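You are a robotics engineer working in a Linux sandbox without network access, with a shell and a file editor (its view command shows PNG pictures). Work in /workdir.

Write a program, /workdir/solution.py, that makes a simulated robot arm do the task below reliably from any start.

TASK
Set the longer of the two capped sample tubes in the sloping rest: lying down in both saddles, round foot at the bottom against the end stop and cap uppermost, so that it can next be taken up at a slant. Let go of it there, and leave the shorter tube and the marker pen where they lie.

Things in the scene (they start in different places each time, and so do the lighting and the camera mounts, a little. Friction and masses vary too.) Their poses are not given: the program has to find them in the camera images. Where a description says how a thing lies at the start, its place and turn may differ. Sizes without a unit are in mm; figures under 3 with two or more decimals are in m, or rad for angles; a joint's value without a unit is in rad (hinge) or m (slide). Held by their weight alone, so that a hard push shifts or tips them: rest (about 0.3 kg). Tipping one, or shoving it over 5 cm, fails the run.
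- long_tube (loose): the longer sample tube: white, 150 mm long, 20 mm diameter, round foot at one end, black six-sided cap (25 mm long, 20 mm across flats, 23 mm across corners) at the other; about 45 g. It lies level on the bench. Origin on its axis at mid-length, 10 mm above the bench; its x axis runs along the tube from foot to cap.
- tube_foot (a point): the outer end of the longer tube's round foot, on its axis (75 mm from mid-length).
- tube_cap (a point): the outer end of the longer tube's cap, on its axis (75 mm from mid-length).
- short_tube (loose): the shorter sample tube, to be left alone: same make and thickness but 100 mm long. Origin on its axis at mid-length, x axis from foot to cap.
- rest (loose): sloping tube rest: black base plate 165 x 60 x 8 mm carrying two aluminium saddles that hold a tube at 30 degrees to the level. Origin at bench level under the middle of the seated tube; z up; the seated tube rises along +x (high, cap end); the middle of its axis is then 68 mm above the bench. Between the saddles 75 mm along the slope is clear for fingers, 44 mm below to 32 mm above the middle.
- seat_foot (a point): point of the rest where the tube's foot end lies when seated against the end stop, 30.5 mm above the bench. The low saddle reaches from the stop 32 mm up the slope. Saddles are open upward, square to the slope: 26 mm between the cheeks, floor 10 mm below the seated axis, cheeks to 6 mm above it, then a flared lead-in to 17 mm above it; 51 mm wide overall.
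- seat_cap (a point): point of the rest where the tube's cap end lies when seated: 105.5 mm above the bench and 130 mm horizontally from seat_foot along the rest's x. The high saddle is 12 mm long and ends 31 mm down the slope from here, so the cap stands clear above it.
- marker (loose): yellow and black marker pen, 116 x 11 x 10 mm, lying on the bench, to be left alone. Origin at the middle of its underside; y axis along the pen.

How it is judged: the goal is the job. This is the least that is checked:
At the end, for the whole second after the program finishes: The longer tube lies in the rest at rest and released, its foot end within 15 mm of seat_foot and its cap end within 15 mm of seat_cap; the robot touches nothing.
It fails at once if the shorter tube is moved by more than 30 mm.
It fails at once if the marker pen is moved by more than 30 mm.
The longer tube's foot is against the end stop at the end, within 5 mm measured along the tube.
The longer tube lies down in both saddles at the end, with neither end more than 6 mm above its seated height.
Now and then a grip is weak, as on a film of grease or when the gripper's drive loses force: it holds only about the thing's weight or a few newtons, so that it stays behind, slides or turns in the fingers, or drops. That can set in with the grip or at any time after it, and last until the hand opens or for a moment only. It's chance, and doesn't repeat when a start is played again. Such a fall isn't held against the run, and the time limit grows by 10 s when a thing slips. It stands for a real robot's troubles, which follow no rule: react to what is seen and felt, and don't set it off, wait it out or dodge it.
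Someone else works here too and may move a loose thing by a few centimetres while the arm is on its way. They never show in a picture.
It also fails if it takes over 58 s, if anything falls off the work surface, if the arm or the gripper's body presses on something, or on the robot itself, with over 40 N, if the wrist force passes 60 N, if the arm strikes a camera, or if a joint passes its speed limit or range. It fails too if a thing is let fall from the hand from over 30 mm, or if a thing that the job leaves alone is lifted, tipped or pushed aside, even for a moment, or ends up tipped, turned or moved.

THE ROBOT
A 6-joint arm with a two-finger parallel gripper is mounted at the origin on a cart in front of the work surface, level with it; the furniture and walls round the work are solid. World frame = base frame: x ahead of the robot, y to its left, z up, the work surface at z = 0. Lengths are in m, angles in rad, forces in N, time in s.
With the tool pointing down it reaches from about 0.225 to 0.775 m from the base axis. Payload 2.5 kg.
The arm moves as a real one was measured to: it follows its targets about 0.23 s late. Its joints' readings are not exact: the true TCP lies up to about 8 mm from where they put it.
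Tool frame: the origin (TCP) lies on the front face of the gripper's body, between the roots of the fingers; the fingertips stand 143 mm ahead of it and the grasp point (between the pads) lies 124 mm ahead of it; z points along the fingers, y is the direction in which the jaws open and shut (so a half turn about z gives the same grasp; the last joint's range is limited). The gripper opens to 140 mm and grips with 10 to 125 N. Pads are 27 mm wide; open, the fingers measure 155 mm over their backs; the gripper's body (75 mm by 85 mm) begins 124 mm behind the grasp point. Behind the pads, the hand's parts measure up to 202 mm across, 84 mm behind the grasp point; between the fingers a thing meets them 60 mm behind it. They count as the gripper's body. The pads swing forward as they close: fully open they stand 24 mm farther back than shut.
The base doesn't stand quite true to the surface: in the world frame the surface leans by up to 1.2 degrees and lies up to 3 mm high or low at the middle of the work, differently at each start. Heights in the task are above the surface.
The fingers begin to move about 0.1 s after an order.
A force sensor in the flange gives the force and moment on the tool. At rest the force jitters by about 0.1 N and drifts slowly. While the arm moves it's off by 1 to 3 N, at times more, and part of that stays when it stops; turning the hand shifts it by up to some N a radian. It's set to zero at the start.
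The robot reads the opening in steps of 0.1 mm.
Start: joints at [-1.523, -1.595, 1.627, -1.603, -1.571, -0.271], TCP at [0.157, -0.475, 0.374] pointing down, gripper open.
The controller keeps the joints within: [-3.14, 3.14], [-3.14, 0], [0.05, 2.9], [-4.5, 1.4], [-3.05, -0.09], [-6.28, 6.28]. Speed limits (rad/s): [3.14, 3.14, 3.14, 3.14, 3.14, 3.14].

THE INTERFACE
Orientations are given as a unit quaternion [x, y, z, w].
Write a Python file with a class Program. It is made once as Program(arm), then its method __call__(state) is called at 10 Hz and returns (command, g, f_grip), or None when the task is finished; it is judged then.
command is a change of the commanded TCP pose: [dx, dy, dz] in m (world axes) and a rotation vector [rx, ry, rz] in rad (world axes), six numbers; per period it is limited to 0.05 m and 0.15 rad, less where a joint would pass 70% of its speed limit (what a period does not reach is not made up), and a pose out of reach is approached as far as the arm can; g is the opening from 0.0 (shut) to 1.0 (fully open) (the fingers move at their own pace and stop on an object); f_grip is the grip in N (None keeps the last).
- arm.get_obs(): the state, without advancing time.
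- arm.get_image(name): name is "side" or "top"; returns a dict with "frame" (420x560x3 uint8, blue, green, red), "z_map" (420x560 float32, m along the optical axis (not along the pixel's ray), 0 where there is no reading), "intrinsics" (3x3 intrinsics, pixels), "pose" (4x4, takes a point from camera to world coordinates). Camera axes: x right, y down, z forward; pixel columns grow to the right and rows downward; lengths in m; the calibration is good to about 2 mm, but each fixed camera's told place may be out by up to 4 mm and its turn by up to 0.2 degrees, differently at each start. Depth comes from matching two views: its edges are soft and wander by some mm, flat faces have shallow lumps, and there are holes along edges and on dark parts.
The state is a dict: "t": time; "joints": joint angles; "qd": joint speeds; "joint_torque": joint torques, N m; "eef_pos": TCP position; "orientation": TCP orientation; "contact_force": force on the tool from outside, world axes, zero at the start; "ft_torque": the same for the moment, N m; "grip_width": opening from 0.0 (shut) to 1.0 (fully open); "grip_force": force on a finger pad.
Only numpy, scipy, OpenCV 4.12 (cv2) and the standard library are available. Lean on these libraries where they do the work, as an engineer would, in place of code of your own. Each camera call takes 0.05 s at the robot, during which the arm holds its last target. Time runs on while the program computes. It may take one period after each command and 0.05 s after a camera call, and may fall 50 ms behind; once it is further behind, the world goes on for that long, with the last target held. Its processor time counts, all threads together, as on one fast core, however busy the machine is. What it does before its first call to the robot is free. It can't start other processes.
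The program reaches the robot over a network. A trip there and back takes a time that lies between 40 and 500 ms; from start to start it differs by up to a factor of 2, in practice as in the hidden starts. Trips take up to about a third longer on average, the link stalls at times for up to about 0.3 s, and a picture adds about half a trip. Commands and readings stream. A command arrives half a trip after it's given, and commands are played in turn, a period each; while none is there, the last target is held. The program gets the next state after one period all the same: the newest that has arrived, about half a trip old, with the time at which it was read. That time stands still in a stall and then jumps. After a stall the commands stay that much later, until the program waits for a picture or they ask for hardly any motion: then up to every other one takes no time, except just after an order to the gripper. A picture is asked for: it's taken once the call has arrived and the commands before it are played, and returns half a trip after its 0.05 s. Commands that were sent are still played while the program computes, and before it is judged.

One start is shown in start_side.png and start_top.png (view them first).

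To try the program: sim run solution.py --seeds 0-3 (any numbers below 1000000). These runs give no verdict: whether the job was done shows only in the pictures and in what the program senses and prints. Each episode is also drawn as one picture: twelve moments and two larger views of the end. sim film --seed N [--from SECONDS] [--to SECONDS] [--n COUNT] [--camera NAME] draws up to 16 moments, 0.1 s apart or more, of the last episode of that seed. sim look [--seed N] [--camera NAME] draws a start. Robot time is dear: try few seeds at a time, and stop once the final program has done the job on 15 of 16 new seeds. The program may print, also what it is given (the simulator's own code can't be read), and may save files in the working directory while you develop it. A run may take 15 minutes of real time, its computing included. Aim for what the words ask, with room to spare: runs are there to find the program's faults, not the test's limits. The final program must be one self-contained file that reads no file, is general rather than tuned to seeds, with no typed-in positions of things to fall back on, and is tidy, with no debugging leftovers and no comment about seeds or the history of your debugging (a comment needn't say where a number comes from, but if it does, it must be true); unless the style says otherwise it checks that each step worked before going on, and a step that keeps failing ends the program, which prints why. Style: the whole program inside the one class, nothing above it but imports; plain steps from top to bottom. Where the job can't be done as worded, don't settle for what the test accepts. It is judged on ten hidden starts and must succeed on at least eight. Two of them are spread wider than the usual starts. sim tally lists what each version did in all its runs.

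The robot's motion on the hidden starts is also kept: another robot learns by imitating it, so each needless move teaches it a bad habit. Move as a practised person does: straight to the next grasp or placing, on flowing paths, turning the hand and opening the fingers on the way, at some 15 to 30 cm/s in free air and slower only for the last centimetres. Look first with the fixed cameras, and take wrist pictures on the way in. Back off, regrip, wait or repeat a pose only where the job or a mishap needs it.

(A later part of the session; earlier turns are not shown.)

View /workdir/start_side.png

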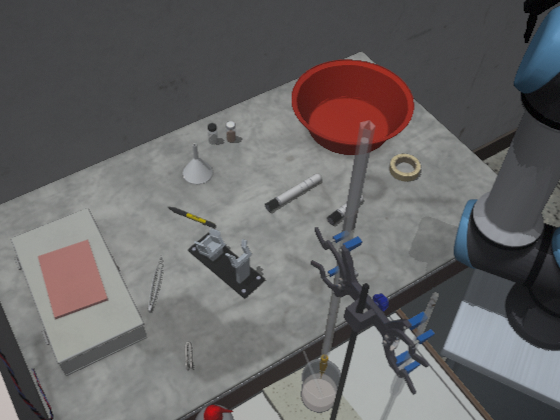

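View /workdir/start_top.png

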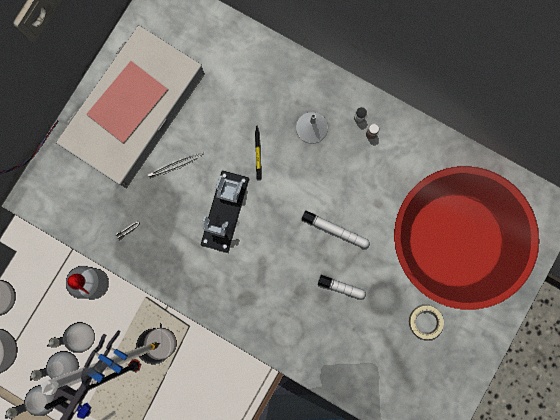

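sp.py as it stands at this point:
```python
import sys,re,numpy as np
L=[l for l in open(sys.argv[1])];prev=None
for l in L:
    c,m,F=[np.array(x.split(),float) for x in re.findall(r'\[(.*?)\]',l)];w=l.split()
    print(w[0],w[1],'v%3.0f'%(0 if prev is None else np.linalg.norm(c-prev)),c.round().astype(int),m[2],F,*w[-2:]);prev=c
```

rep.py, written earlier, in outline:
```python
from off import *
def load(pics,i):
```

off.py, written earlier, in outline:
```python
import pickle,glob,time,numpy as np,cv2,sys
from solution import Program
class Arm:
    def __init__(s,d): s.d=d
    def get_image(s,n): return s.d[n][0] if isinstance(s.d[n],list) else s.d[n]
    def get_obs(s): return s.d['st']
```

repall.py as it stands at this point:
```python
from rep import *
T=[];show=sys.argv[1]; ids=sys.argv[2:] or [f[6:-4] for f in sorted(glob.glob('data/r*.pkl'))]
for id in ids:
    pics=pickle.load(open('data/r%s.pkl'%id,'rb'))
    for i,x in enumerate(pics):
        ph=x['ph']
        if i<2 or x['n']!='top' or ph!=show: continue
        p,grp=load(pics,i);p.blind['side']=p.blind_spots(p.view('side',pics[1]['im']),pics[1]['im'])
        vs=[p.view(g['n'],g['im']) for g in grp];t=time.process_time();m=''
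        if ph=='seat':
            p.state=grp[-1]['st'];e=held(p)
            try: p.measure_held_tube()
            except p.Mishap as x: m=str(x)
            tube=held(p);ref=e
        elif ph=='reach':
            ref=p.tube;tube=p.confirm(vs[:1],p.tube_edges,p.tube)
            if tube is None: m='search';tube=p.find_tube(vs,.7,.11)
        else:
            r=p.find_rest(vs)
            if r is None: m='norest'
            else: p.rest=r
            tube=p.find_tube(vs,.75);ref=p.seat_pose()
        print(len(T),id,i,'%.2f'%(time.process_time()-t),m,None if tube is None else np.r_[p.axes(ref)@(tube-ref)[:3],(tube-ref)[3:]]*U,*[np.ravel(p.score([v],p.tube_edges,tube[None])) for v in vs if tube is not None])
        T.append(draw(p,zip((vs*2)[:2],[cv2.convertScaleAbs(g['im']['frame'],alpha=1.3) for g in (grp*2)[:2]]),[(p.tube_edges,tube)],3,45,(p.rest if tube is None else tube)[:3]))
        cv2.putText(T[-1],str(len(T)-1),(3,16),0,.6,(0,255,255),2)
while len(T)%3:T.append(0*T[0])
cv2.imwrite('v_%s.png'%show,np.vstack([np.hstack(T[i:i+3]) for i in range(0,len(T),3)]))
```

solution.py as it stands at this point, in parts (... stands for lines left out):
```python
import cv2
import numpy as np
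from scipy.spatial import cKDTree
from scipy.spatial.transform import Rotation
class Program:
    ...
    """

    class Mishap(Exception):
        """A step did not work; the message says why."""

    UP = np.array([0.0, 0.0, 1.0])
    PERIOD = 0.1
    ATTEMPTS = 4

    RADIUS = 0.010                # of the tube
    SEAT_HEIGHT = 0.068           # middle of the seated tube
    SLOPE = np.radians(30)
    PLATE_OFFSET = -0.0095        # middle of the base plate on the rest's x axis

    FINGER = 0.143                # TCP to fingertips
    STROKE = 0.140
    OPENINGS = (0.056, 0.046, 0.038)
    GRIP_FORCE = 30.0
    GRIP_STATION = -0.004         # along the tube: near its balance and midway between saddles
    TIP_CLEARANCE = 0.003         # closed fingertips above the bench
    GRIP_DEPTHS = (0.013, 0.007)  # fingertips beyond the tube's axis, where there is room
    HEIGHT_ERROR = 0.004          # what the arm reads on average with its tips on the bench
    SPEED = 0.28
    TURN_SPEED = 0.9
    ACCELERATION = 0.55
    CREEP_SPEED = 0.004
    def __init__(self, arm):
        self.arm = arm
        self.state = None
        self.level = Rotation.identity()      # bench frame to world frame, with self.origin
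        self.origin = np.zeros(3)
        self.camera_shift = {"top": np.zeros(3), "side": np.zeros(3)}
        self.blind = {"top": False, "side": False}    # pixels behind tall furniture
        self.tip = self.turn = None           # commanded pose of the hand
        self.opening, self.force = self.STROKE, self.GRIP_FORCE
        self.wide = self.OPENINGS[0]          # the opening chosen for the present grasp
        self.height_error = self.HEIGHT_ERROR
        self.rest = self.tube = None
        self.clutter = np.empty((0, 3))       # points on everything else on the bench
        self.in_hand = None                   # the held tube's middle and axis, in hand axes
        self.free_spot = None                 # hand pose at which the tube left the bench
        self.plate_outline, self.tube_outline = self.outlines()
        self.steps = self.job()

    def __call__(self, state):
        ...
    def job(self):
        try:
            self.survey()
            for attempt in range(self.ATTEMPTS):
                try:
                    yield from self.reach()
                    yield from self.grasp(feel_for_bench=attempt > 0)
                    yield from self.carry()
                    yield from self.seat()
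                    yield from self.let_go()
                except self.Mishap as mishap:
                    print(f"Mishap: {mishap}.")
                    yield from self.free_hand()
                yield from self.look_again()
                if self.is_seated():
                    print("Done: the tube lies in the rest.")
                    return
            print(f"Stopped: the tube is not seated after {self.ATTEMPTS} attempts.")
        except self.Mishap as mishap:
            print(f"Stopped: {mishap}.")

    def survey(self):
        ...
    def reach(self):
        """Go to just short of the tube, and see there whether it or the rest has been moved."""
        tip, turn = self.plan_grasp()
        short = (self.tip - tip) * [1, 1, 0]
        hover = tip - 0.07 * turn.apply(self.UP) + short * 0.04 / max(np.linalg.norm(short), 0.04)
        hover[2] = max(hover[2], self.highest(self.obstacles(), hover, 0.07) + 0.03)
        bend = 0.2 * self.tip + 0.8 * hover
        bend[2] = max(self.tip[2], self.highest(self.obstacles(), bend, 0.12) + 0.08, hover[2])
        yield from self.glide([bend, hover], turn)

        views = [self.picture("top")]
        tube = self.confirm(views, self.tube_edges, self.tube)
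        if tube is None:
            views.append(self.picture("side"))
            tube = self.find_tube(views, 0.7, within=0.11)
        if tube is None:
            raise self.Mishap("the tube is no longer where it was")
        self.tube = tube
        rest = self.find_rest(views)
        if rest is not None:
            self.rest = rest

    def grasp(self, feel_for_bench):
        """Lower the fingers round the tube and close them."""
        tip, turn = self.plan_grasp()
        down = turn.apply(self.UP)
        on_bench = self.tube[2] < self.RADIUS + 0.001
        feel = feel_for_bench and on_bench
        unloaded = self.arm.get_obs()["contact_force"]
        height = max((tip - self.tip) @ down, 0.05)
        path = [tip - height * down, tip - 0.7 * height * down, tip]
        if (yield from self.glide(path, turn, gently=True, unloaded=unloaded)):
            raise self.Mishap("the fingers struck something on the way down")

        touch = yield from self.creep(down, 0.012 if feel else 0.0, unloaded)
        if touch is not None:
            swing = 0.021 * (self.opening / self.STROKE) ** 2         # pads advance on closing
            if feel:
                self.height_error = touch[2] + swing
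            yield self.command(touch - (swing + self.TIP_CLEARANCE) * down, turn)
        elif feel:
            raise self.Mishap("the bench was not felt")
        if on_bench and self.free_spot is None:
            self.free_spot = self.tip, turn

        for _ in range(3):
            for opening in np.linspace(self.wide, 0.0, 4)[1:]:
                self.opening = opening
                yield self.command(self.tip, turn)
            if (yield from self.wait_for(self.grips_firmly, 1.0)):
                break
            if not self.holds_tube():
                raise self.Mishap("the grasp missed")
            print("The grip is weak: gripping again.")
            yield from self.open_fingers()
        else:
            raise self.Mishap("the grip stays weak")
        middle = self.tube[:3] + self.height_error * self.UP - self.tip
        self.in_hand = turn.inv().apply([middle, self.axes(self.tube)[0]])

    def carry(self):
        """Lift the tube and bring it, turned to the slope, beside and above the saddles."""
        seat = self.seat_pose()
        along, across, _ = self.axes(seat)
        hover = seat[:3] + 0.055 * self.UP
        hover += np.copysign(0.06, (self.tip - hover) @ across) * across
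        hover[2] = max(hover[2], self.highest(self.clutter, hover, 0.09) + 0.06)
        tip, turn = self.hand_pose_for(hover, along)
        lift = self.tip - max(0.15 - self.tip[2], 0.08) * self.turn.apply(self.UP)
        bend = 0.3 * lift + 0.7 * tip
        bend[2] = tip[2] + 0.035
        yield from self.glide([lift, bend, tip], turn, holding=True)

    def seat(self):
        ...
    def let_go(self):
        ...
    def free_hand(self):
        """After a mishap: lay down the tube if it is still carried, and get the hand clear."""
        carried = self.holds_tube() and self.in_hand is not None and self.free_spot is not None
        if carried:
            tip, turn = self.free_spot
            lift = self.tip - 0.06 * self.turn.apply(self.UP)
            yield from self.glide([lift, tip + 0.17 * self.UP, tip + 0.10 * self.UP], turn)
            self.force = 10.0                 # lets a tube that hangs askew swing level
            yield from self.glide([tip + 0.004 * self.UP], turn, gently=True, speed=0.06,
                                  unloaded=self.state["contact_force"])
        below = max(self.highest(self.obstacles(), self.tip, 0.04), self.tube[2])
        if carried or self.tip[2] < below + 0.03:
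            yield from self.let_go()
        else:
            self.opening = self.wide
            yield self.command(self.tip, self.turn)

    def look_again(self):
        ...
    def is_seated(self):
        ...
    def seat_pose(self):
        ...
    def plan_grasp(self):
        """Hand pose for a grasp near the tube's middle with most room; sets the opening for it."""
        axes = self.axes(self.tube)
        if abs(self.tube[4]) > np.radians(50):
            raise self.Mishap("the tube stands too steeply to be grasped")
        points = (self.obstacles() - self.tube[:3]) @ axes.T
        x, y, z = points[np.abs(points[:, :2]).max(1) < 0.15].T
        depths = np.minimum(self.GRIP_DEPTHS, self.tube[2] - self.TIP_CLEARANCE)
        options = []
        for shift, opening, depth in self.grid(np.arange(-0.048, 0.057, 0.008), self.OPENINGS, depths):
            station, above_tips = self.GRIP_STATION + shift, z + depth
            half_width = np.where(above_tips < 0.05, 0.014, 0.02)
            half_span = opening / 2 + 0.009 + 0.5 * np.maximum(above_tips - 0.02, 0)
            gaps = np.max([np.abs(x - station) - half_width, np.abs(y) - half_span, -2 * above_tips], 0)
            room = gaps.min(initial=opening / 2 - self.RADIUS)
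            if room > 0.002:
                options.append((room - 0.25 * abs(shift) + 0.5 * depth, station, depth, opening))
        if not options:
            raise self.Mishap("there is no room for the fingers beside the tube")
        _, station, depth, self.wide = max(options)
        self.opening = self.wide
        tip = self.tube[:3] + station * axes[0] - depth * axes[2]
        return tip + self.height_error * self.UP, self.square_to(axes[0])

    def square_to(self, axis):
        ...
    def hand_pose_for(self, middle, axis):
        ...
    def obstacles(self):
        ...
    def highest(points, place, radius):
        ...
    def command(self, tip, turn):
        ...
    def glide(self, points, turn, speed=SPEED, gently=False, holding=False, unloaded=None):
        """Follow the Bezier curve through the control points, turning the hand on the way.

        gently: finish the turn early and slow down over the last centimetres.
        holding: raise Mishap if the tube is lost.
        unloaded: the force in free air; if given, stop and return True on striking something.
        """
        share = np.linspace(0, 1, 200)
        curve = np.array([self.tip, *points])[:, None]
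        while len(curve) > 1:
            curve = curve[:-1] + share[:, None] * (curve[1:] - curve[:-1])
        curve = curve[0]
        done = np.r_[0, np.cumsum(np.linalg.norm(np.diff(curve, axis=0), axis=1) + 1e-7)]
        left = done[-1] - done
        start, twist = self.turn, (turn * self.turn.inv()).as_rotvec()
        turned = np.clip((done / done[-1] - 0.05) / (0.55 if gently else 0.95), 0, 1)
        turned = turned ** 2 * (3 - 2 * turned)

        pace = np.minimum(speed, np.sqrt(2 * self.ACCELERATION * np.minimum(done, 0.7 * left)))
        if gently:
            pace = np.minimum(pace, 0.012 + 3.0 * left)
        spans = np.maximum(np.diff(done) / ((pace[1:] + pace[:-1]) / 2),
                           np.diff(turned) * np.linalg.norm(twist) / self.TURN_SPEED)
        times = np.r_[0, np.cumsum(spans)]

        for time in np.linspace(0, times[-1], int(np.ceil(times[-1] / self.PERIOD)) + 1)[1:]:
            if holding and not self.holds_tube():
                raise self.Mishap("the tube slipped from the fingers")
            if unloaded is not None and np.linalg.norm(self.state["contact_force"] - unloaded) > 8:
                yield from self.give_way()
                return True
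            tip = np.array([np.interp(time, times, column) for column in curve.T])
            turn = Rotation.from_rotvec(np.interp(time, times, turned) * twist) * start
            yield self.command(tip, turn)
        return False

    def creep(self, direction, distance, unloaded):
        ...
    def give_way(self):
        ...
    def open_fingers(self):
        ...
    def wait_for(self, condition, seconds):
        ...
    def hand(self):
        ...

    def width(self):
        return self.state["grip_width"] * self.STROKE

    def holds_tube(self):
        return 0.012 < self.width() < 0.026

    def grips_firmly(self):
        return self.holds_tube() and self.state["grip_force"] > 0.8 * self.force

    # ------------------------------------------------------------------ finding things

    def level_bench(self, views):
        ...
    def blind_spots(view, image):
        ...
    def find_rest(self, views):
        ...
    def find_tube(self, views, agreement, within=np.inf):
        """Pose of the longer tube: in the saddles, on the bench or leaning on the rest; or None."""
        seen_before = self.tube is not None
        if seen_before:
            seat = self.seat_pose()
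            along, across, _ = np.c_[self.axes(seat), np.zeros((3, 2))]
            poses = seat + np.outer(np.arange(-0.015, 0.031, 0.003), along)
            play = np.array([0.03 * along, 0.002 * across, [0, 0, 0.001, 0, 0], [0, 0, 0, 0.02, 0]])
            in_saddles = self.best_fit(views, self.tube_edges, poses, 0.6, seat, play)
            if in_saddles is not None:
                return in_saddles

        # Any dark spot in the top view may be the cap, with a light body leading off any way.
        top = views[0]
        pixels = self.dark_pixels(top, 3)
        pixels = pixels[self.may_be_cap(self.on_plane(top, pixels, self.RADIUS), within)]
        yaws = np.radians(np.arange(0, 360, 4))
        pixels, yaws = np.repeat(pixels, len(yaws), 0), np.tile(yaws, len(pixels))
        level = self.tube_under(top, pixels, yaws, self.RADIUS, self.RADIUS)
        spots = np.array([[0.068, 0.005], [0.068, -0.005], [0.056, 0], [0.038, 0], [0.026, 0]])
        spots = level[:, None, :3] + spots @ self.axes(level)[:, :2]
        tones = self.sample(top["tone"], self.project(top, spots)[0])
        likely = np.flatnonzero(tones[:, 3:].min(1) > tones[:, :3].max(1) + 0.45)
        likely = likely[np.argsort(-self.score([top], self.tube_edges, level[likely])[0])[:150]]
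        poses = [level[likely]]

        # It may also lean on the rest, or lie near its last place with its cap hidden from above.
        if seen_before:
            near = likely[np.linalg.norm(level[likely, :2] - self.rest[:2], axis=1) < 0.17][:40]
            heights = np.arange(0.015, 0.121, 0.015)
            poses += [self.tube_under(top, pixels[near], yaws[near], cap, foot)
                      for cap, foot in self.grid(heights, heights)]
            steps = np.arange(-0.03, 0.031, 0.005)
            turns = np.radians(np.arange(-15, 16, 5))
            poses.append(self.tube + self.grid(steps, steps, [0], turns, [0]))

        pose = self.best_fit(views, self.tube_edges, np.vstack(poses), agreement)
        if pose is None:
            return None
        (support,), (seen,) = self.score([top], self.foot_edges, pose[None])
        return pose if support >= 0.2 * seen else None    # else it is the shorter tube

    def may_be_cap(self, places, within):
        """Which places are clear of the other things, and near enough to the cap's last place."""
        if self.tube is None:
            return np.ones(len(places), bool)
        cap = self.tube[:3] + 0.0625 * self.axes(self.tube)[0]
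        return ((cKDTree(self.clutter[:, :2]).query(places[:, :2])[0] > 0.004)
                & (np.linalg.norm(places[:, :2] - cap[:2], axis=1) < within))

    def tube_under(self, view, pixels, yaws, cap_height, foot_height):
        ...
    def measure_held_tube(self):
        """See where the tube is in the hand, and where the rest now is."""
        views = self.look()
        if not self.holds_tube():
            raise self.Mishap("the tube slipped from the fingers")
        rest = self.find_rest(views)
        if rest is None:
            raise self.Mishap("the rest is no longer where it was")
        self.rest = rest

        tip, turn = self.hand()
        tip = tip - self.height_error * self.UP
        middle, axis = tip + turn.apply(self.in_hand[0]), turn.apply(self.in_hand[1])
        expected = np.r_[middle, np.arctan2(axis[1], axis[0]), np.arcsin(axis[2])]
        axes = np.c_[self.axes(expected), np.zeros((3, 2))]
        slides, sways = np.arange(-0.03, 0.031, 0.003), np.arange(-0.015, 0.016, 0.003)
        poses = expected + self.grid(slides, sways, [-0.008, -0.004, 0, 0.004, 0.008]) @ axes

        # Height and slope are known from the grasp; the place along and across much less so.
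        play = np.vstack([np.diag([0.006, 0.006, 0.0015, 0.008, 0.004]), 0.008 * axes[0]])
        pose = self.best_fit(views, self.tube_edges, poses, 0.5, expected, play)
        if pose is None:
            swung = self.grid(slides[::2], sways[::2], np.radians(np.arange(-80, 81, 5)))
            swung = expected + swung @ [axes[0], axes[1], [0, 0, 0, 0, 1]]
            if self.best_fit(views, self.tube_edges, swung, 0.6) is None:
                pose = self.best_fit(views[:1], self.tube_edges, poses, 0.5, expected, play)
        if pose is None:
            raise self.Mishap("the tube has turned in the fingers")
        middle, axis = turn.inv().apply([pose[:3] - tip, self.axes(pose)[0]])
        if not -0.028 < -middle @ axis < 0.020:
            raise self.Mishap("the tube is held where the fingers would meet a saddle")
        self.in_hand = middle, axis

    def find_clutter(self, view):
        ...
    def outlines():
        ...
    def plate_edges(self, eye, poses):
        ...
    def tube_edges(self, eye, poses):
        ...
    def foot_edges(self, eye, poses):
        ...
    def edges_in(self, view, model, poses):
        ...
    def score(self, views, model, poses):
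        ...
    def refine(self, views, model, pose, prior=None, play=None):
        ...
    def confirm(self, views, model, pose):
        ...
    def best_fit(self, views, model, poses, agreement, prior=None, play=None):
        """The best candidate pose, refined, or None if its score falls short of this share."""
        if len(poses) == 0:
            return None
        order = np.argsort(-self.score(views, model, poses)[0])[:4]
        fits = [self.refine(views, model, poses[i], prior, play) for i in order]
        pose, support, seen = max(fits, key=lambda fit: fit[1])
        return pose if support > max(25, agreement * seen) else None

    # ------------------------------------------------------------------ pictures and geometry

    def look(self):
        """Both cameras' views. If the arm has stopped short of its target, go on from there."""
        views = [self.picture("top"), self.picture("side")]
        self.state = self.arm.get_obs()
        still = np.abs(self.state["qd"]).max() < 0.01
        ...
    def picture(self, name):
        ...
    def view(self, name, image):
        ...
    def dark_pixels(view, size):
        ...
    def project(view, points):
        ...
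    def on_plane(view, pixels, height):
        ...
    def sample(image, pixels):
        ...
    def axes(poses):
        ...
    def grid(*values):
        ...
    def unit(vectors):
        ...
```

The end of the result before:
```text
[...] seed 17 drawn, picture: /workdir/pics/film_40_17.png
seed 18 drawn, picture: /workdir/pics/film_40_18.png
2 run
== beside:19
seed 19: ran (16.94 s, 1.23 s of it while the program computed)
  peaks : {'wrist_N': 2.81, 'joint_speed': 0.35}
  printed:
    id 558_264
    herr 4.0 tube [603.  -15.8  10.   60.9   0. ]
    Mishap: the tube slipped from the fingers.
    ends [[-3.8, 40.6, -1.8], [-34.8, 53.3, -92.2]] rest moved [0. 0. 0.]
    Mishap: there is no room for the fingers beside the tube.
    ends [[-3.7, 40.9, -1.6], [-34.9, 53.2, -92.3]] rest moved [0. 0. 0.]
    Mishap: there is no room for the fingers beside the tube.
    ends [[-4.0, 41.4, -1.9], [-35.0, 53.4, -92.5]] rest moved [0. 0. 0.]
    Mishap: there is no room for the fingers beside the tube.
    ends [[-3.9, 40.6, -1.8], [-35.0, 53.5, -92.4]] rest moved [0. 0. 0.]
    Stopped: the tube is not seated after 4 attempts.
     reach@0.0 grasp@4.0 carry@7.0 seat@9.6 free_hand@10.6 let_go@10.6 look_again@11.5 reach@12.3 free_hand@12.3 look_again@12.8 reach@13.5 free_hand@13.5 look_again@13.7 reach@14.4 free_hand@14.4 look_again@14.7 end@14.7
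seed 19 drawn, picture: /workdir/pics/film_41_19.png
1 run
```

```bash
cd /workdir; python3 sp.py data/r515_258.txt | awk '$1>6.9 && $1<8.6'; echo; python3 sp.py data/r540_115.txt | awk '$1>7.3 && $1<8.9'; export OMP_NUM_THREADS=1;python3 repall.py look_again 558_264 475_177 540_115 466_129;python3 repall.py reach 475_177
```

View /workdir/v_look_again.png

View /workdir/v_reach.png

```text
6.94 grasp v  0 [658 -62   7] 7.0 [ 0.6 -0.5  0.6] 56.0 0.0
7.06 grasp v  0 [658 -62   7] 7.0 [ 0.6 -0.5  0.5] 56.0 0.0
7.09 grasp v  0 [658 -62   7] 7.0 [ 1.  -0.3  0.5] 50.1 0.0
7.18 grasp v  0 [658 -62   7] 7.0 [ 0.9 -0.4  0.8] 33.3 0.0
7.37 carry v  3 [658 -62  10] 7.2 [ 0.4 -0.7  2.5] 17.7 30.6
7.45 carry v  8 [657 -62  17] 7.2 [ 0.5 -0.5  2.4] 17.7 30.6
7.54 carry v 13 [657 -60  30] 7.2 [ 0.5 -0.5  2.4] 17.7 30.6
7.64 carry v 18 [654 -56  48] 7.2 [ 0.6 -0.6  2.2] 17.7 30.6
7.78 carry v 23 [650 -48  69] 7.2 [ 0.7 -0.7  2.6] 17.7 30.6
7.88 carry v 23 [643 -35  87] 7.3 [ 1.  -0.7 -0. ] 17.7 30.5
7.93 carry v 18 [636 -23  99] 7.6 [ 0.4 -0.7 -0.7] 17.7 30.4
8.07 carry v 16 [630 -12 108] 12.0 [ 0.7 -0.2 -0.5] 17.7 30.4
8.13 carry v 14 [624  -1 114] 16.8 [ 0.6  0.  -0.6] 17.7 30.4
8.26 carry v 14 [618  10 120] 30.9 [ 0.8 -0.5 -1. ] 19.4 6.3
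8.38 free_hand v  0 [618  10 120] 49.8 [-0.2 -1.4 -0.6] 7.5 0.0
8.45 reach v  3 [619   8 120] 119.8 [ 0.5 -1.5  1.1] 0.0 0.0

7.40 grasp v  0 [ 693 -139    7] 7.1 [-2.8  0.   0.3] 56.0 0.0
7.51 grasp v  0 [ 693 -139    7] 7.1 [-2.9  0.4  0.3] 56.0 0.0
7.63 grasp v  0 [ 693 -139    7] 7.0 [-3.   0.3  0.4] 56.0 0.0
7.72 grasp v  0 [ 693 -139    7] 7.0 [-2.8  0.4  0.1] 53.6 0.0
7.83 grasp v  0 [ 693 -139    7] 7.0 [-3.1  0.5  0.1] 35.2 0.0
7.92 carry v  3 [ 693 -139   10] 7.1 [-3.9  0.9  3.2] 17.7 31.3
7.94 carry v  8 [ 693 -139   18] 7.2 [-2.4  0.2  0.4] 17.7 30.6
8.12 carry v 13 [ 692 -138   30] 7.2 [-2.7  0.7  1.7] 17.7 30.7
8.20 carry v 18 [ 689 -134   48] 7.1 [-2.8  0.3 -0.1] 19.6 4.6
8.32 carry v 23 [ 682 -127   70] 7.1 [-2.9  0.6  0. ] 19.8 2.4
8.40 carry v 27 [ 670 -114   90] 7.6 [-3.2  0.5 -0.1] 19.8 2.4
8.50 carry v 25 [ 657 -100  105] 10.4 [-3.1  0.7 -1.3] 19.8 2.3
8.59 carry v 22 [643 -85 115] 16.2 [-2.8  0.6 -0.1] 19.1 0.6
8.72 free_hand v  0 [643 -85 115] 31.3 [-2.4  0.4 -1.6] 0.1 0.0
8.82 reach v  2 [644 -86 117] 114.9 [-1.3 -0.9 -0.5] 0.0 0.0
0 558_264 5 0.64  [-19.3  46.9 -47.    4.9 -37.2] [50.2 50.2] [51. 51.]
1 558_264 7 0.63  [-19.3  47.  -46.9   4.8 -37.3] [49.4 49.4] [51.8 51.8]
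2 558_264 9 0.60  [-19.5  47.4 -47.2   4.6 -37.3] [49.  49.4] [51.8 51.8]
3 558_264 11 0.57  [-19.4  47.1 -47.1   5.  -37.3] [50.2 50.2] [52.  52.6]
4 475_177 6 0.71  [-113.8   -4.8   28.8    2.2  -18. ] [31. 31.] [54.8 55. ]
5 475_177 10 0.61  [-113.4   -4.5   28.4    2.1  -18.1] [0. 0.] [43.  46.2]
6 475_177 14 0.62  None
7 475_177 16 0.91  [-117.    -0.4   23.9   -0.7  -15.8] [55. 55.] [55. 55.]
8 475_177 21 0.09  [ 0.8 -1.9  0.1 -0.5  0. ] [53.7 55. ] [25.5 28.6]
9 540_115 4 0.67  [-272.2   25.1   90.2  -49.9  -30. ] [37.4 37.4] [55. 55.]
10 540_115 7 0.74  None
11 540_115 9 0.71  [-201.2   33.1   49.2  -40.7  -30. ] [55. 55.] [53.6 55. ]
12 540_115 14 0.07  [ 0.1  0.   0.6 -0.4  0. ] [51.8 55. ] [46.9 55. ]
13 466_129 5 0.55  [-11.5 123.9 -60.5  -2.5 -30.4] [54.2 55. ] [27.8 27.8]
14 466_129 11 0.07  [-1.7 -0.3  0.1 -0.1  0. ] [45.9 55. ] [43.  49.8]
0 475_177 2 0.24 search [ 27.3 -20.5   0.   -0.9   0. ] [47. 47.] [55. 55.]
1 475_177 8 0.42 search None
2 475_177 12 0.44 search None
3 475_177 18 0.01  [ 0.   0.2 -0.  -1.1 -0.1] [37.4 37.4]
```

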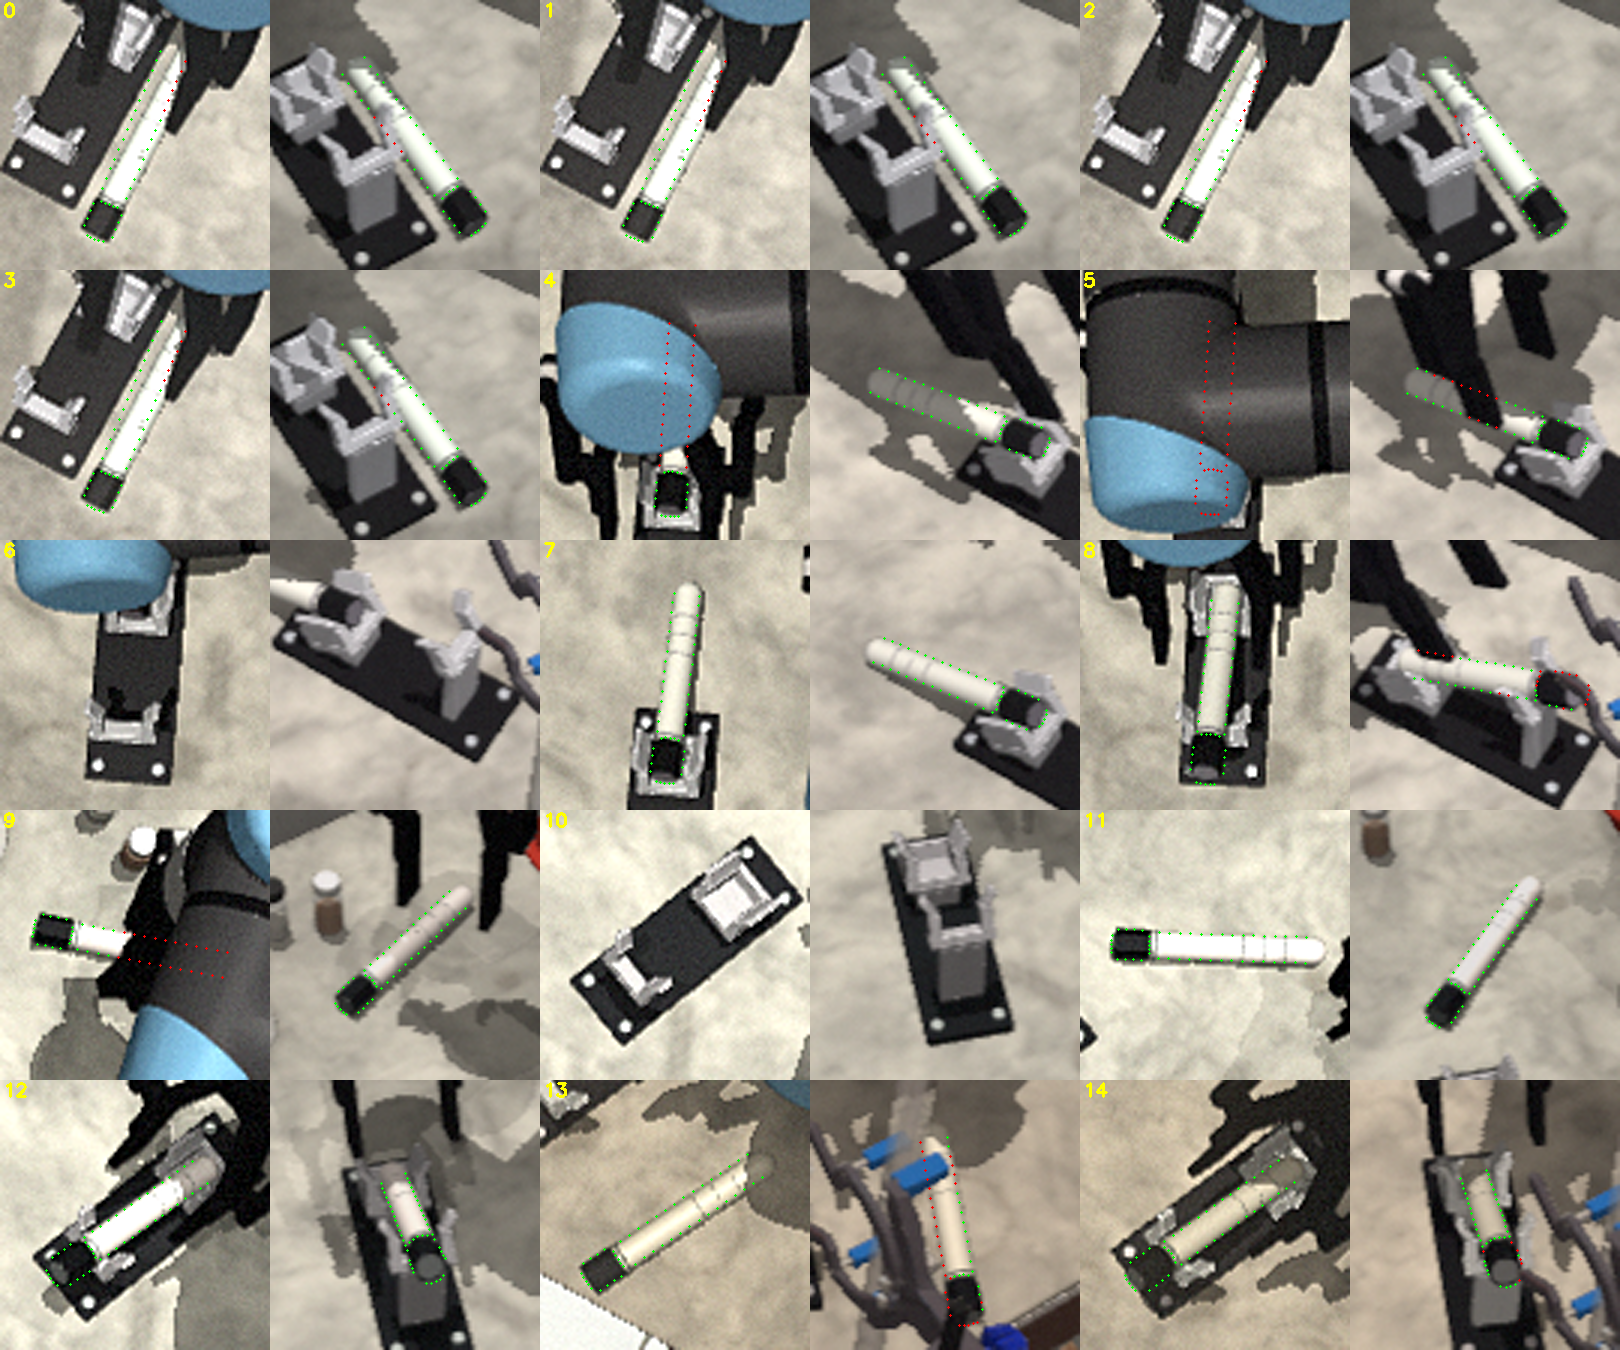

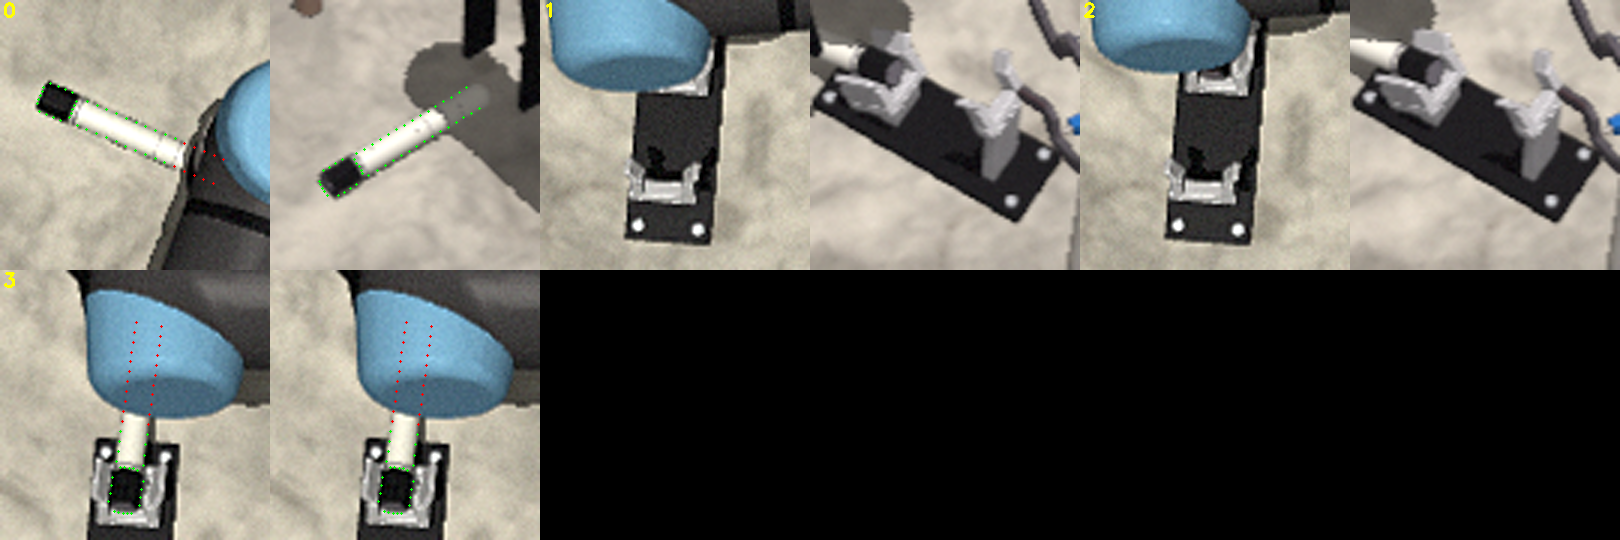

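```bash
cd /workdir; python3 - <<'E'
s=open('solution.py').read()
def sub(a,b,new):
    global s
    i=s.index(a); j=s.index(b,i); s=s[:i]+new+s[j:]
def rep(a,b):
    global s
    assert a in s,a
    s=s.replace(a,b)
rep("ATTEMPTS = 4","ATTEMPTS = 5")
rep("np.copysign(0.06,","np.copysign(0.085,")
rep("self.grasp(feel_for_bench=attempt > 0)","self.grasp()")
rep("for attempt in range(self.ATTEMPTS):","for _ in range(self.ATTEMPTS):")
rep("def grasp(self, feel_for_bench):","def grasp(self):")
rep("        feel = feel_for_bench and on_bench\n","""        feel = on_bench and self.height_doubt >= 1      # then find the bench's height by touch
""")
rep("                self.height_error = touch[2] + swing\n","                self.height_error, self.height_doubt = touch[2] + swing, 0.0\n")
rep("""                raise self.Mishap("the grasp missed")""","""                self.height_doubt += 1
                raise self.Mishap("the grasp missed")""")
rep("""            if holding and not self.holds_tube():
                raise self.Mishap("the tube slipped from the fingers")
""","""            if holding:
                self.check_hold()
""")
rep("""        if not self.holds_tube():
            raise self.Mishap("the tube slipped from the fingers")
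        rest =""","""        self.check_hold()
        rest =""")
rep("""    def grips_firmly(self):""",'''    def check_hold(self):
        if not self.holds_tube():
            self.height_doubt += 0.5
            raise self.Mishap("the tube slipped from the fingers")

    def check_station(self):
        middle, axis = self.in_hand
        if not -0.030 < -middle @ axis < 0.020:
            raise self.Mishap("the tube is held where the fingers would meet a saddle")

    def grips_firmly(self):''')
rep("""        middle, axis = turn.inv().apply([pose[:3] - tip, self.axes(pose)[0]])
        if not -0.028 < -middle @ axis < 0.020:
            raise self.Mishap("the tube is held where the fingers would meet a saddle")
        self.in_hand = middle, axis
""","""        self.in_hand = turn.inv().apply([pose[:3] - tip, self.axes(pose)[0]])
        self.check_station()
""")
rep("""        self.in_hand = turn.inv().apply([middle, self.axes(self.tube)[0]])
""","""        self.in_hand = turn.inv().apply([middle, self.axes(self.tube)[0]])
        self.check_station()
""")
rep("        self.height_error = self.HEIGHT_ERROR\n","        self.height_error = self.HEIGHT_ERROR\n        self.height_doubt = 0.0               # grows with each missed or lost grasp\n")
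rep("self.free_spot = self.tip, turn","self.free_spot = self.tube")
rep("# hand pose at which the tube left the bench","# the pose from which the tube was first taken up")
rep("            tip, turn = self.free_spot\n","            tip, turn = self.hand_pose_for(self.free_spot[:3], self.axes(self.free_spot)[0])\n")
rep("np.arange(-0.048, 0.057, 0.008)","np.arange(-0.056, 0.073, 0.008)")
rep("""                options.append((room - 0.25 * abs(shift) + 0.5 * depth, station, depth, opening))
""","""                merit = min(room, 0.010) + 0.1 * room - 0.12 * abs(shift) + 0.2 * depth
                options.append((merit, station, depth, opening))
""")
sub("        poses = [level[likely]]","    def may_be_cap",'''        poses = level[likely]

        # It may also lie near its last place with its cap hidden from above.
        if seen_before:
            steps = np.arange(-0.03, 0.031, 0.005)
            turns = np.radians(np.arange(-15, 16, 5))
            poses = np.vstack([poses, self.tube + self.grid(steps, steps, [0], turns, [0])])
        pose = self.best_fit(views, self.tube_edges, poses, 0.85 if seen_before else agreement)

        # Failing a plain match, it may lean on the rest.
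        if pose is None and seen_before:
            near = likely[np.linalg.norm(level[likely, :2] - self.rest[:2], axis=1) < 0.17][:40]
            heights = np.arange(0.015, 0.121, 0.015)
            leaning = [self.tube_under(top, pixels[near], yaws[near], cap, foot)
                       for cap, foot in self.grid(heights, heights)]
            pose = self.best_fit(views, self.tube_edges, np.vstack([poses, *leaning]), agreement)
        if pose is None:
            return None
        (support,), (seen,) = self.score([top], self.foot_edges, pose[None])
        return pose if support >= 0.2 * seen else None    # else it is the shorter tube

''')
sub("        order = np.argsort(-self.score(views, model, poses)","    # ------------------------------------------------------------------ pictures",'''        support, seen = self.score(views, model, poses)
        order = np.argsort(0.4 * seen - support)[:4]
        fits = [self.refine(views, model, poses[i], prior, play) for i in order]
        pose, support, seen = max(fits, key=lambda fit: fit[1] - 0.4 * fit[2])
        return pose if support > max(25, agreement * seen) else None

''')
rep("""            tube = self.find_tube(views, 0.7, within=0.11)
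        if tube is None:""","""            tube = self.confirm(views, self.tube_edges, self.tube)
        if tube is None:
            tube = self.find_tube(views, 0.7, within=0.11)
        if tube is None:""")
open('solution.py','w').write(s)
E
cp old/r*.pkl data/; export OMP_NUM_THREADS=1; sed -i "s/if tube is None: m='search';/if tube is None: m='both';tube=p.confirm(vs,p.tube_edges,p.tube)\n            if tube is None: m='search';/" repall.py; python3 repall.py look_again | awk '{print}' | grep -v ' 0\.\(0\|1\)[0-9]  \[' ;python3 repall.py reach | grep -e search -e both; python3 repall.py seat
cat > pg.py <<'E'
from rep import *
pics=pickle.load(open('data/r558_264.pkl','rb'));p,g=load(pics,5);vs=[p.view(x['n'],x['im']) for x in g];p.tube=p.find_tube(vs,.75);print(p.tube*U);t=time.time();tip,_=p.plan_grasp();print((tip-p.tube[:3])@p.axes(p.tube).T*1e3,p.wide,time.time()-t)
for f in sorted(glob.glob('data/r*.pkl')):
    pics=pickle.load(open(f,'rb'));p,g=load(pics,2);tip,_=p.plan_grasp();print('%.0f/%.0f'%((tip-p.tube[:3])@p.axes(p.tube)[0]*1e3,p.wide*1e3),end=' ')
E
python3 pg.py
```

```text
0 444_197 5 0.50  None
1 444_197 9 0.42  [-108.1    0.2   18.3    0.7   -8.7] [44.1 49.4] [48.8 53.4]
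5 466_129 5 0.39  [-11.3 123.6 -60.4  -2.5 -30. ] [53.5 55. ] [27.8 27.8]
8 475_177 6 0.92  [-113.8   -4.8   28.8    2.2  -18. ] [31. 31.] [54.8 55. ]
9 475_177 10 0.50  [-113.4   -4.5   28.4    2.1  -18.1] [0. 0.] [43.  46.2]
10 475_177 14 0.52  [-115.4   -3.1   27.3    2.   -18.5] [2.4 2.4] [44.6 44.6]
11 475_177 16 0.60  [-117.1   -0.5   24.    -0.4  -16.3] [55. 55.] [55. 55.]
20 501_114 16 0.55  None
21 501_114 18 0.67  [-114.     0.5   24.    -1.4  -16.6] [54.2 54.2] [40.5 55. ]
22 501_114 21 0.71  [-115.     1.8   23.8   -3.   -16.9] [37.4 39. ] [37.8 55. ]
23 515_258 3 0.30  [-144.9  306.8   16.7  -86.7  -30. ] [0. 0.] [49.  52.6]
24 515_258 7 0.34  [-70.9 245.3 -26.  -50.7 -30. ] [50.1 55. ] [45. 51.]
33 540_115 4 0.85  [-272.2   25.1   90.2  -49.9  -30. ] [37.4 37.4] [55. 55.]
34 540_115 7 1.08  None
35 540_115 9 0.78  [-201.2   33.1   49.2  -40.7  -30. ] [55. 55.] [53.6 55. ]
37 558_264 5 0.44  [-23.2  49.1 -53.6   2.7 -30. ] [49.4 49.4] [51. 51.]
38 558_264 7 0.47  [-20.4  47.5 -48.    4.4 -37.8] [49.2 49.4] [51. 51.]
39 558_264 9 0.41  [-23.2  49.2 -53.6   2.6 -30. ] [49.4 49.4] [50.2 50.2]
40 558_264 11 0.50  [-20.4  47.3 -48.1   4.6 -37.7] [48.8 49.4] [51.8 52.6]
43 566_232 16 0.56  None
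44 566_232 18 0.78  [-120.6    0.4   27.2    0.4  -16.3] [52.6 52.6] [44.5 55. ]
47 571_195 6 0.57  [-143.4  192.5   15.8  -53.4  -30. ] [33.4 33.4] [46.7 51.8]
49 574_197 3 0.53  [-191.1  111.2   43.4  -54.8  -30. ] [31.8 31.8] [44.1 47.8]
1 444_197 7 0.58 search [ -66.8 -121.2   -3.4   57.1  -25.7] [49.2 55. ] [51.8 55. ]
4 465_217 2 0.31 search [22.9 10.8  0.  -0.2  0. ] [49.4 51. ] [53.4 55. ]
6 466_129 7 0.23 search [ 1.1 -0.4  0.   1.1  0. ] [0. 0.] [25.9 27. ]
7 466_217 2 0.35 search [22.6 10.7  0.  -0.6  0. ] [49.4 49.4] [53.4 55. ]
8 475_177 2 0.22 search [ 27.3 -20.5   0.   -0.9   0. ] [47. 47.] [55. 55.]
9 475_177 8 0.02 both [ 0.5  0.2 -0.3 -0.2 -0.1] [0. 0.] [41.9 43.8]
10 475_177 12 0.03 both [-1.6  1.1 -1.8  0.  -0.4] [3. 3.] [42.6 46.2]
17 501_114 2 0.23 search [ 12.4 -11.    0.    0.3   0. ] [52.6 52.6] [51.4 52.6]
22 515_258 5 0.03 both [-1.1 -0.2  0.  -0.   0. ] [3.2 4.8] [48.8 51. ]
23 515_258 9 0.04 both [-1.4  3.8  0.  -0.6  0. ] [9.6 9.6] [49.4 51. ]
29 528_190 2 0.24 search [ -1.7 -18.2   0.   -0.9   0. ] [47. 47.] [47.8 47.8]
31 540_115 2 0.24 search [ -0.3 -19.9   0.   -0.1   0. ] [48.6 48.6] [53.8 55. ]
35 566_232 2 0.47 search [ 2.  18.9  0.   2.2 -0. ] [33.2 33.4] [39.4 53.4]
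39 566_233 2 0.48 search [ 1.8 18.7  0.   2.3  0. ] [33.1 33.4] [39.6 53.4]
40 571_195 2 0.28 search [-27.6  15.1   0.   -0.4   0. ] [38.2 38.2] [47.7 53.4]
43 574_197 5 0.03 both [ 0.3 -0.3  0.   0.4  0. ] [5.6 5.6] [40.4 44.6]
0 444_197 3 0.22  [-0.2 -2.   0.2  0.  -0. ] [42.9 44.6] [4.8 4.8]
1 444_197 12 0.22  [ 0.3 -2.6  0.6 -0.  -0. ] [44.6 44.6] [5.6 5.6]
2 444_197 17 0.22  [ 2.2 -0.9  0.  -0.2 -0. ] [45.4 45.4] [41.7 51. ]
3 465_217 4 0.21  [ 0.  -0.1 -0.2 -0.1 -0. ] [43.8 43.8] [28.  32.8]
4 466_129 3 0.21  [ 1.8  1.5 -0.2 -0.2 -0. ] [50.2 50.2] [14.3 18.4]
5 466_129 9 0.20  [-1.4  1.8  0.1 -0.  -0. ] [44.8 45.4] [24.8 24.8]
6 466_217 4 0.20  [ 2.  -0.3 -1.1 -0.1 -0. ] [43.8 43.8] [24.  28.8]
7 475_177 4 0.28  [-8.4 -7.1  0.1 -0.1 -0. ] [43.8 45.4] [21.6 31.6]
8 475_177 19 0.21  [-1.5 -4.8  0.1  0.1  0. ] [43.6 47. ] [27.3 47.2]
9 481_204 3 0.21  [ 3.5 -2.6 -0.7 -0.1 -0. ] [46.2 46.2] [28.1 45. ]
10 481_204 8 0.23  [ 3.4 -3.2  0.4 -0.1 -0. ] [43.8 43.8] [29.5 43.2]
11 481_204 13 0.19  [ 3.1 -3.3  0.8 -0.1  0. ] [44.6 44.6] [30.  44.2]
12 481_204 18 0.19  [ 3.4 -3.1  0.5 -0.1 -0. ] [44.6 44.6] [29.9 42. ]
13 500_164 3 0.17  [-2.8 -4.  -1.5 -0.  -0. ] [42.3 45.4] [23.3 42.4]
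14 501_114 4 0.22  [-0.9  1.8 -0.8 -0.2 -0. ] [45.4 45.4] [34.9 42.2]
15 501_114 9 0.24  [-0.2  0.7 -2.9 -0.  -0. ] [47. 47.] [37.5 51.8]
16 501_114 14 0.19  [-0.7  0.7 -3.5  0.1 -0. ] [44.6 46.2] [38.3 51. ]
17 515_258 11 0.18  [-3.3 -6.1 -2.1 -0.1 -0. ] [44.2 48.6] [46.4 50.2]
18 520_218 3 0.20  [-2.4 -5.8 -1.7 -0.1 -0. ] [43. 43.] [35.3 50.2]
19 523_170 3 0.20  [-1.2 -3.6 -0.6 -0.1 -0. ] [44.6 44.6] [38.6 49.8]
20 523_170 8 0.17  [ 0.7 -2.8 -0.4 -0.1 -0. ] [43.8 46.2] [39.5 51.8]
21 523_170 13 0.15  [ 1.7 -2.7 -3.  -0.  -0. ] [44.6 44.6] [39.4 50.2]
22 524_169 3 0.15  [-2.1 -3.6 -0.1 -0.1 -0. ] [43.8 43.8] [40.8 45.6]
23 528_190 4 0.14  [-6.2 -8.1 -0.5 -0.1 -0. ] [46.2 46.2] [34.1 50.2]
24 534_235 3 0.16  [-1.2 -3.3 -2.  -0.2 -0. ] [45.5 46.2] [35.9 48.6]
25 540_115 12 0.16  [-0.8  0.2  0.8 -0.3 -0. ] [47. 47.] [44.3 51. ]
26 558_264 3 0.06 the tube slipped from the fingers [0. 0. 0. 0. 0.] [-7.8 46.2] [-29.   51.8]
27 566_232 4 0.17  [-0.4 -5.9 -0.6  0.  -0. ] [43.1 45.4] [39.2 51. ]
28 566_232 9 0.16  [ 2.  -7.2  1.  -0.1  0. ] [42.2 42.2] [34.3 53.4]
29 566_232 14 0.17  [ 2.3 -7.7  1.7 -0.   0. ] [41.4 46.2] [35.1 52.6]
30 566_232 21 0.17  [ 1.3 -5.3 -1.3  0.1 -0. ] [41.4 43. ] [47.1 52.6]
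31 566_233 4 0.17  [-1.  -6.1 -1.3 -0.  -0. ] [44.4 45.4] [37.5 51.8]
32 571_195 4 0.18  [-1.5 -2.2 -1.9 -0.1 -0. ] [42.  43.8] [39.9 52.6]
33 571_195 9 0.19  [-2.5 -1.5 -1.7 -0.1 -0. ] [41.2 43. ] [40.6 52.6]
34 574_197 7 0.16  [-1.2 -4.2 -0.3 -0.1 -0. ] [43.8 43.8] [43.  52.6]
35 578_223 3 0.17  [-1.4 -7.6 -0.5 -0.1 -0. ] [41.9 43. ] [41.2 51.8]
36 586_163 3 0.17  [-2.2 -5.2 -2.4 -0.1 -0. ] [39.9 47. ] [17.3 50.2]
[529.  224.6  10.  153.2   0. ]
Traceback (most recent call last):
  File "/workdir/pg.py", line 2, in <module>
    pics=pickle.load(open('data/r558_264.pkl','rb'));p,g=load(pics,5);vs=[p.view(x['n'],x['im']) for x in g];p.tube=p.find_tube(vs,.75);print(p.tube*U);t=time.time();tip,_=p.plan_grasp();print((tip-p.tube[:3])@p.axes(p.tube).T*1e3,p.wide,time.time()-t)
                                                                                                                                                                            ~~~~~~~~~~~~^^
  File "/workdir/solution.py", line 295, in plan_grasp
    raise self.Mishap("there is no room for the fingers beside the tube")
solution.Program.Mishap: there is no room for the fingers beside the tube
```

```bash
cd /workdir; export OMP_NUM_THREADS=1; sed -i '2d' pg.py; python3 pg.py; echo; cat > nud.py <<'E'
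from rep import *
rng=np.random.default_rng(0)
for f in sorted(glob.glob('data/r*.pkl')):
    pics=pickle.load(open(f,'rb'))
    for ph in('reach','seat'):
        I=[i for i,x in enumerate(pics) if x['ph']==ph and x['n']=='top' and i>1]
        if not I: continue
        p,g=load(pics,I[0]);p.blind['side']=p.blind_spots(p.view('side',pics[1]['im']),pics[1]['im']);vs=[p.view(x['n'],x['im']) for x in g];r0=p.find_rest(vs);e=[]
        for k in range(5):
            a=rng.uniform(0,6.3);d=rng.uniform(.005,.05);p.rest=r0+[d*np.cos(a),d*np.sin(a),0,rng.uniform(-.3,.3),0];t=time.process_time();r=p.find_rest(vs);t=time.process_time()-t
            e.append('None' if r is None else '%.1f'%np.abs((r-r0)*U).max())
        print(f[6:-4],ph,len(vs),*e,'%.2f'%t)
E
python3 nud.py
```

```text
-4/56 -4/56 -4/56 -4/56 -4/56 -4/56 -4/56 -4/56 -4/56 -4/56 -4/56 -4/56 -4/56 -4/56 -4/56 -4/56 -4/56 -4/56 -4/56 -4/56 -4/56 -4/46 
444_197 reach 1 0.1 0.1 0.1 0.1 0.1 0.13
444_197 seat 2 0.0 0.1 0.1 0.1 0.1 0.27
465_217 reach 2 0.1 0.1 0.2 0.1 0.1 0.40
465_217 seat 2 0.1 0.1 0.1 0.1 0.0 0.42
466_129 reach 1 0.0 0.0 0.1 0.1 0.0 0.23
466_129 seat 2 0.0 0.1 0.1 0.1 0.1 0.38
466_217 reach 2 0.0 0.1 0.0 0.0 0.0 0.34
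466_217 seat 2 0.0 0.1 0.1 0.1 0.1 0.32
475_177 reach 2 0.0 0.1 0.0 0.0 0.0 0.35
475_177 seat 2 0.1 0.0 0.1 0.1 0.0 0.32
481_204 reach 1 0.1 0.0 0.1 0.1 0.0 0.17
481_204 seat 2 0.1 0.0 0.1 0.1 0.1 0.38
500_164 reach 1 0.1 0.1 0.1 0.1 0.1 0.24
500_164 seat 2 0.1 0.0 0.1 0.1 0.1 0.31
501_114 reach 2 0.0 0.0 0.1 0.1 0.1 0.29
501_114 seat 2 0.0 0.0 0.0 0.0 0.0 0.33
515_258 reach 1 0.1 0.1 0.2 0.2 0.2 0.21
515_258 seat 2 0.1 0.1 0.1 0.1 0.1 0.34
520_218 reach 1 0.0 0.0 0.1 0.1 0.1 0.20
520_218 seat 2 0.1 0.0 0.1 0.1 0.0 0.32
523_170 reach 1 0.1 0.1 0.1 0.1 0.1 0.22
523_170 seat 2 0.0 0.1 0.1 0.0 0.0 0.40
524_169 reach 1 0.1 0.1 0.0 0.1 0.0 0.20
524_169 seat 2 0.1 0.2 0.2 0.1 0.1 0.43
528_190 reach 2 0.2 0.1 0.1 0.2 0.1 0.39
528_190 seat 2 0.1 0.2 0.1 0.1 0.1 0.38
534_235 reach 1 0.0 0.1 0.1 0.1 0.0 0.22
534_235 seat 2 0.1 0.1 0.1 0.0 0.1 0.41
540_115 reach 2 0.1 0.1 0.1 0.1 0.0 0.33
540_115 seat 2 0.0 0.1 0.1 0.0 0.1 0.39
558_264 reach 1 0.1 0.0 0.0 0.0 0.1 0.20
558_264 seat 2 0.1 0.1 0.1 0.1 0.1 0.42
566_232 reach 2 0.1 0.1 0.1 0.1 0.0 0.37
566_232 seat 2 0.1 0.1 0.2 0.1 0.2 0.26
566_233 reach 2 0.0 0.0 0.0 0.0 0.0 0.43
566_233 seat 2 0.1 0.1 0.1 0.0 0.1 0.36
571_195 reach 2 0.1 0.0 0.1 0.1 0.1 0.37
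571_195 seat 2 0.1 0.1 0.1 0.1 0.1 0.34
574_197 reach 1 0.1 0.1 0.0 0.1 0.0 0.17
574_197 seat 2 0.1 0.1 0.0 0.0 0.0 0.43
578_223 reach 1 0.1 0.1 0.0 0.0 0.0 0.17
578_223 seat 2 0.1 0.1 0.1 0.1 0.1 0.38
586_163 reach 1 0.1 0.1 0.1 0.2 0.2 0.19
586_163 seat 2 0.0 0.1 0.0 0.0 0.1 0.41
```

```bash
cd /workdir; export OMP_NUM_THREADS=1; cat > clr.py <<'E'
from off import *
from scipy.spatial.transform import Rotation as R
from scipy.spatial import cKDTree
rng=np.random.default_rng(1);res=[]
def reach(p):
    w=p.tip-.344*p.turn.apply(p.UP);z=p.turn.apply(p.UP);rho=np.sqrt(w[0]**2+w[1]**2-.1333**2);a=np.arctan2(w[1],w[0])-np.arctan2(.1333,rho)
    e=np.array([np.cos(a),np.sin(a),0]);n=np.array([-e[1],e[0],0]);k=np.cross(n,z);k/=np.linalg.norm(k);k*=np.sign(k@e)
    return np.hypot(rho-.0997*(k@e),w[2]-.0997*k[2]-.1625)
while len(res)<400:
    p=Program(None);p.state={'grip_width':.127,'contact_force':np.zeros(3)}
    p.rest=np.array([rng.uniform(.41,.62),rng.uniform(.08,.29),0,np.radians(rng.uniform(110,190)),0])
    p.tube=np.array([rng.uniform(.4,.72),rng.uniform(-.13,.05),.01,np.radians(rng.uniform(35,145)),0])
    T=cKDTree(p.obstacles());S=np.linspace(-.07,.07,29)[:,None]
    if T.query(p.tube[:3]+S*p.axes(p.tube)[0])[0].min()<.03: continue
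    p.turn=R.from_quat([.81,-.586,0,0]);p.tip,p.turn=p.plan_grasp();p.height_error=0;p.tip[2]=.003
    p.in_hand=p.turn.inv().apply([p.tube[:3]-p.tip,p.axes(p.tube)[0]]);p.measure_held_tube=lambda:0
    def cl():
        m,a=p.turn.apply(p.in_hand);P=p.tip+m+S*a;return T.query(P)[0].min()-.011,P[:,2].min()-.01
    c=[];r=[]
    for cmd in p.carry(): c.append(cl());r.append(reach(p))
    p.creep=lambda *a:iter(())
    for cmd in p.seat(): r.append(reach(p))
    p.open_fingers=lambda:iter(());r2=[reach(p) for cmd in p.let_go()]
    res.append([*np.min(c,0),max(r),max(r2),np.hypot(*p.rest[:2]),p.rest[3]*.0573])
res=np.array(res)*1e3;print(res.min(0),res.max(0),np.sort(res[:,0])[:8]);print((res[:,2]>812).mean(),res[res[:,2]>812][:10])
E
python3 clr.py
```

```text
[ 19.4   2.5 493.3 491.6 426.  110.2] [ 55.9   2.8 809.  827.5 672.7 189.9] [19.4 20.5 20.7 21.6 21.7 21.9 22.3 23.9]
0.0 []
```

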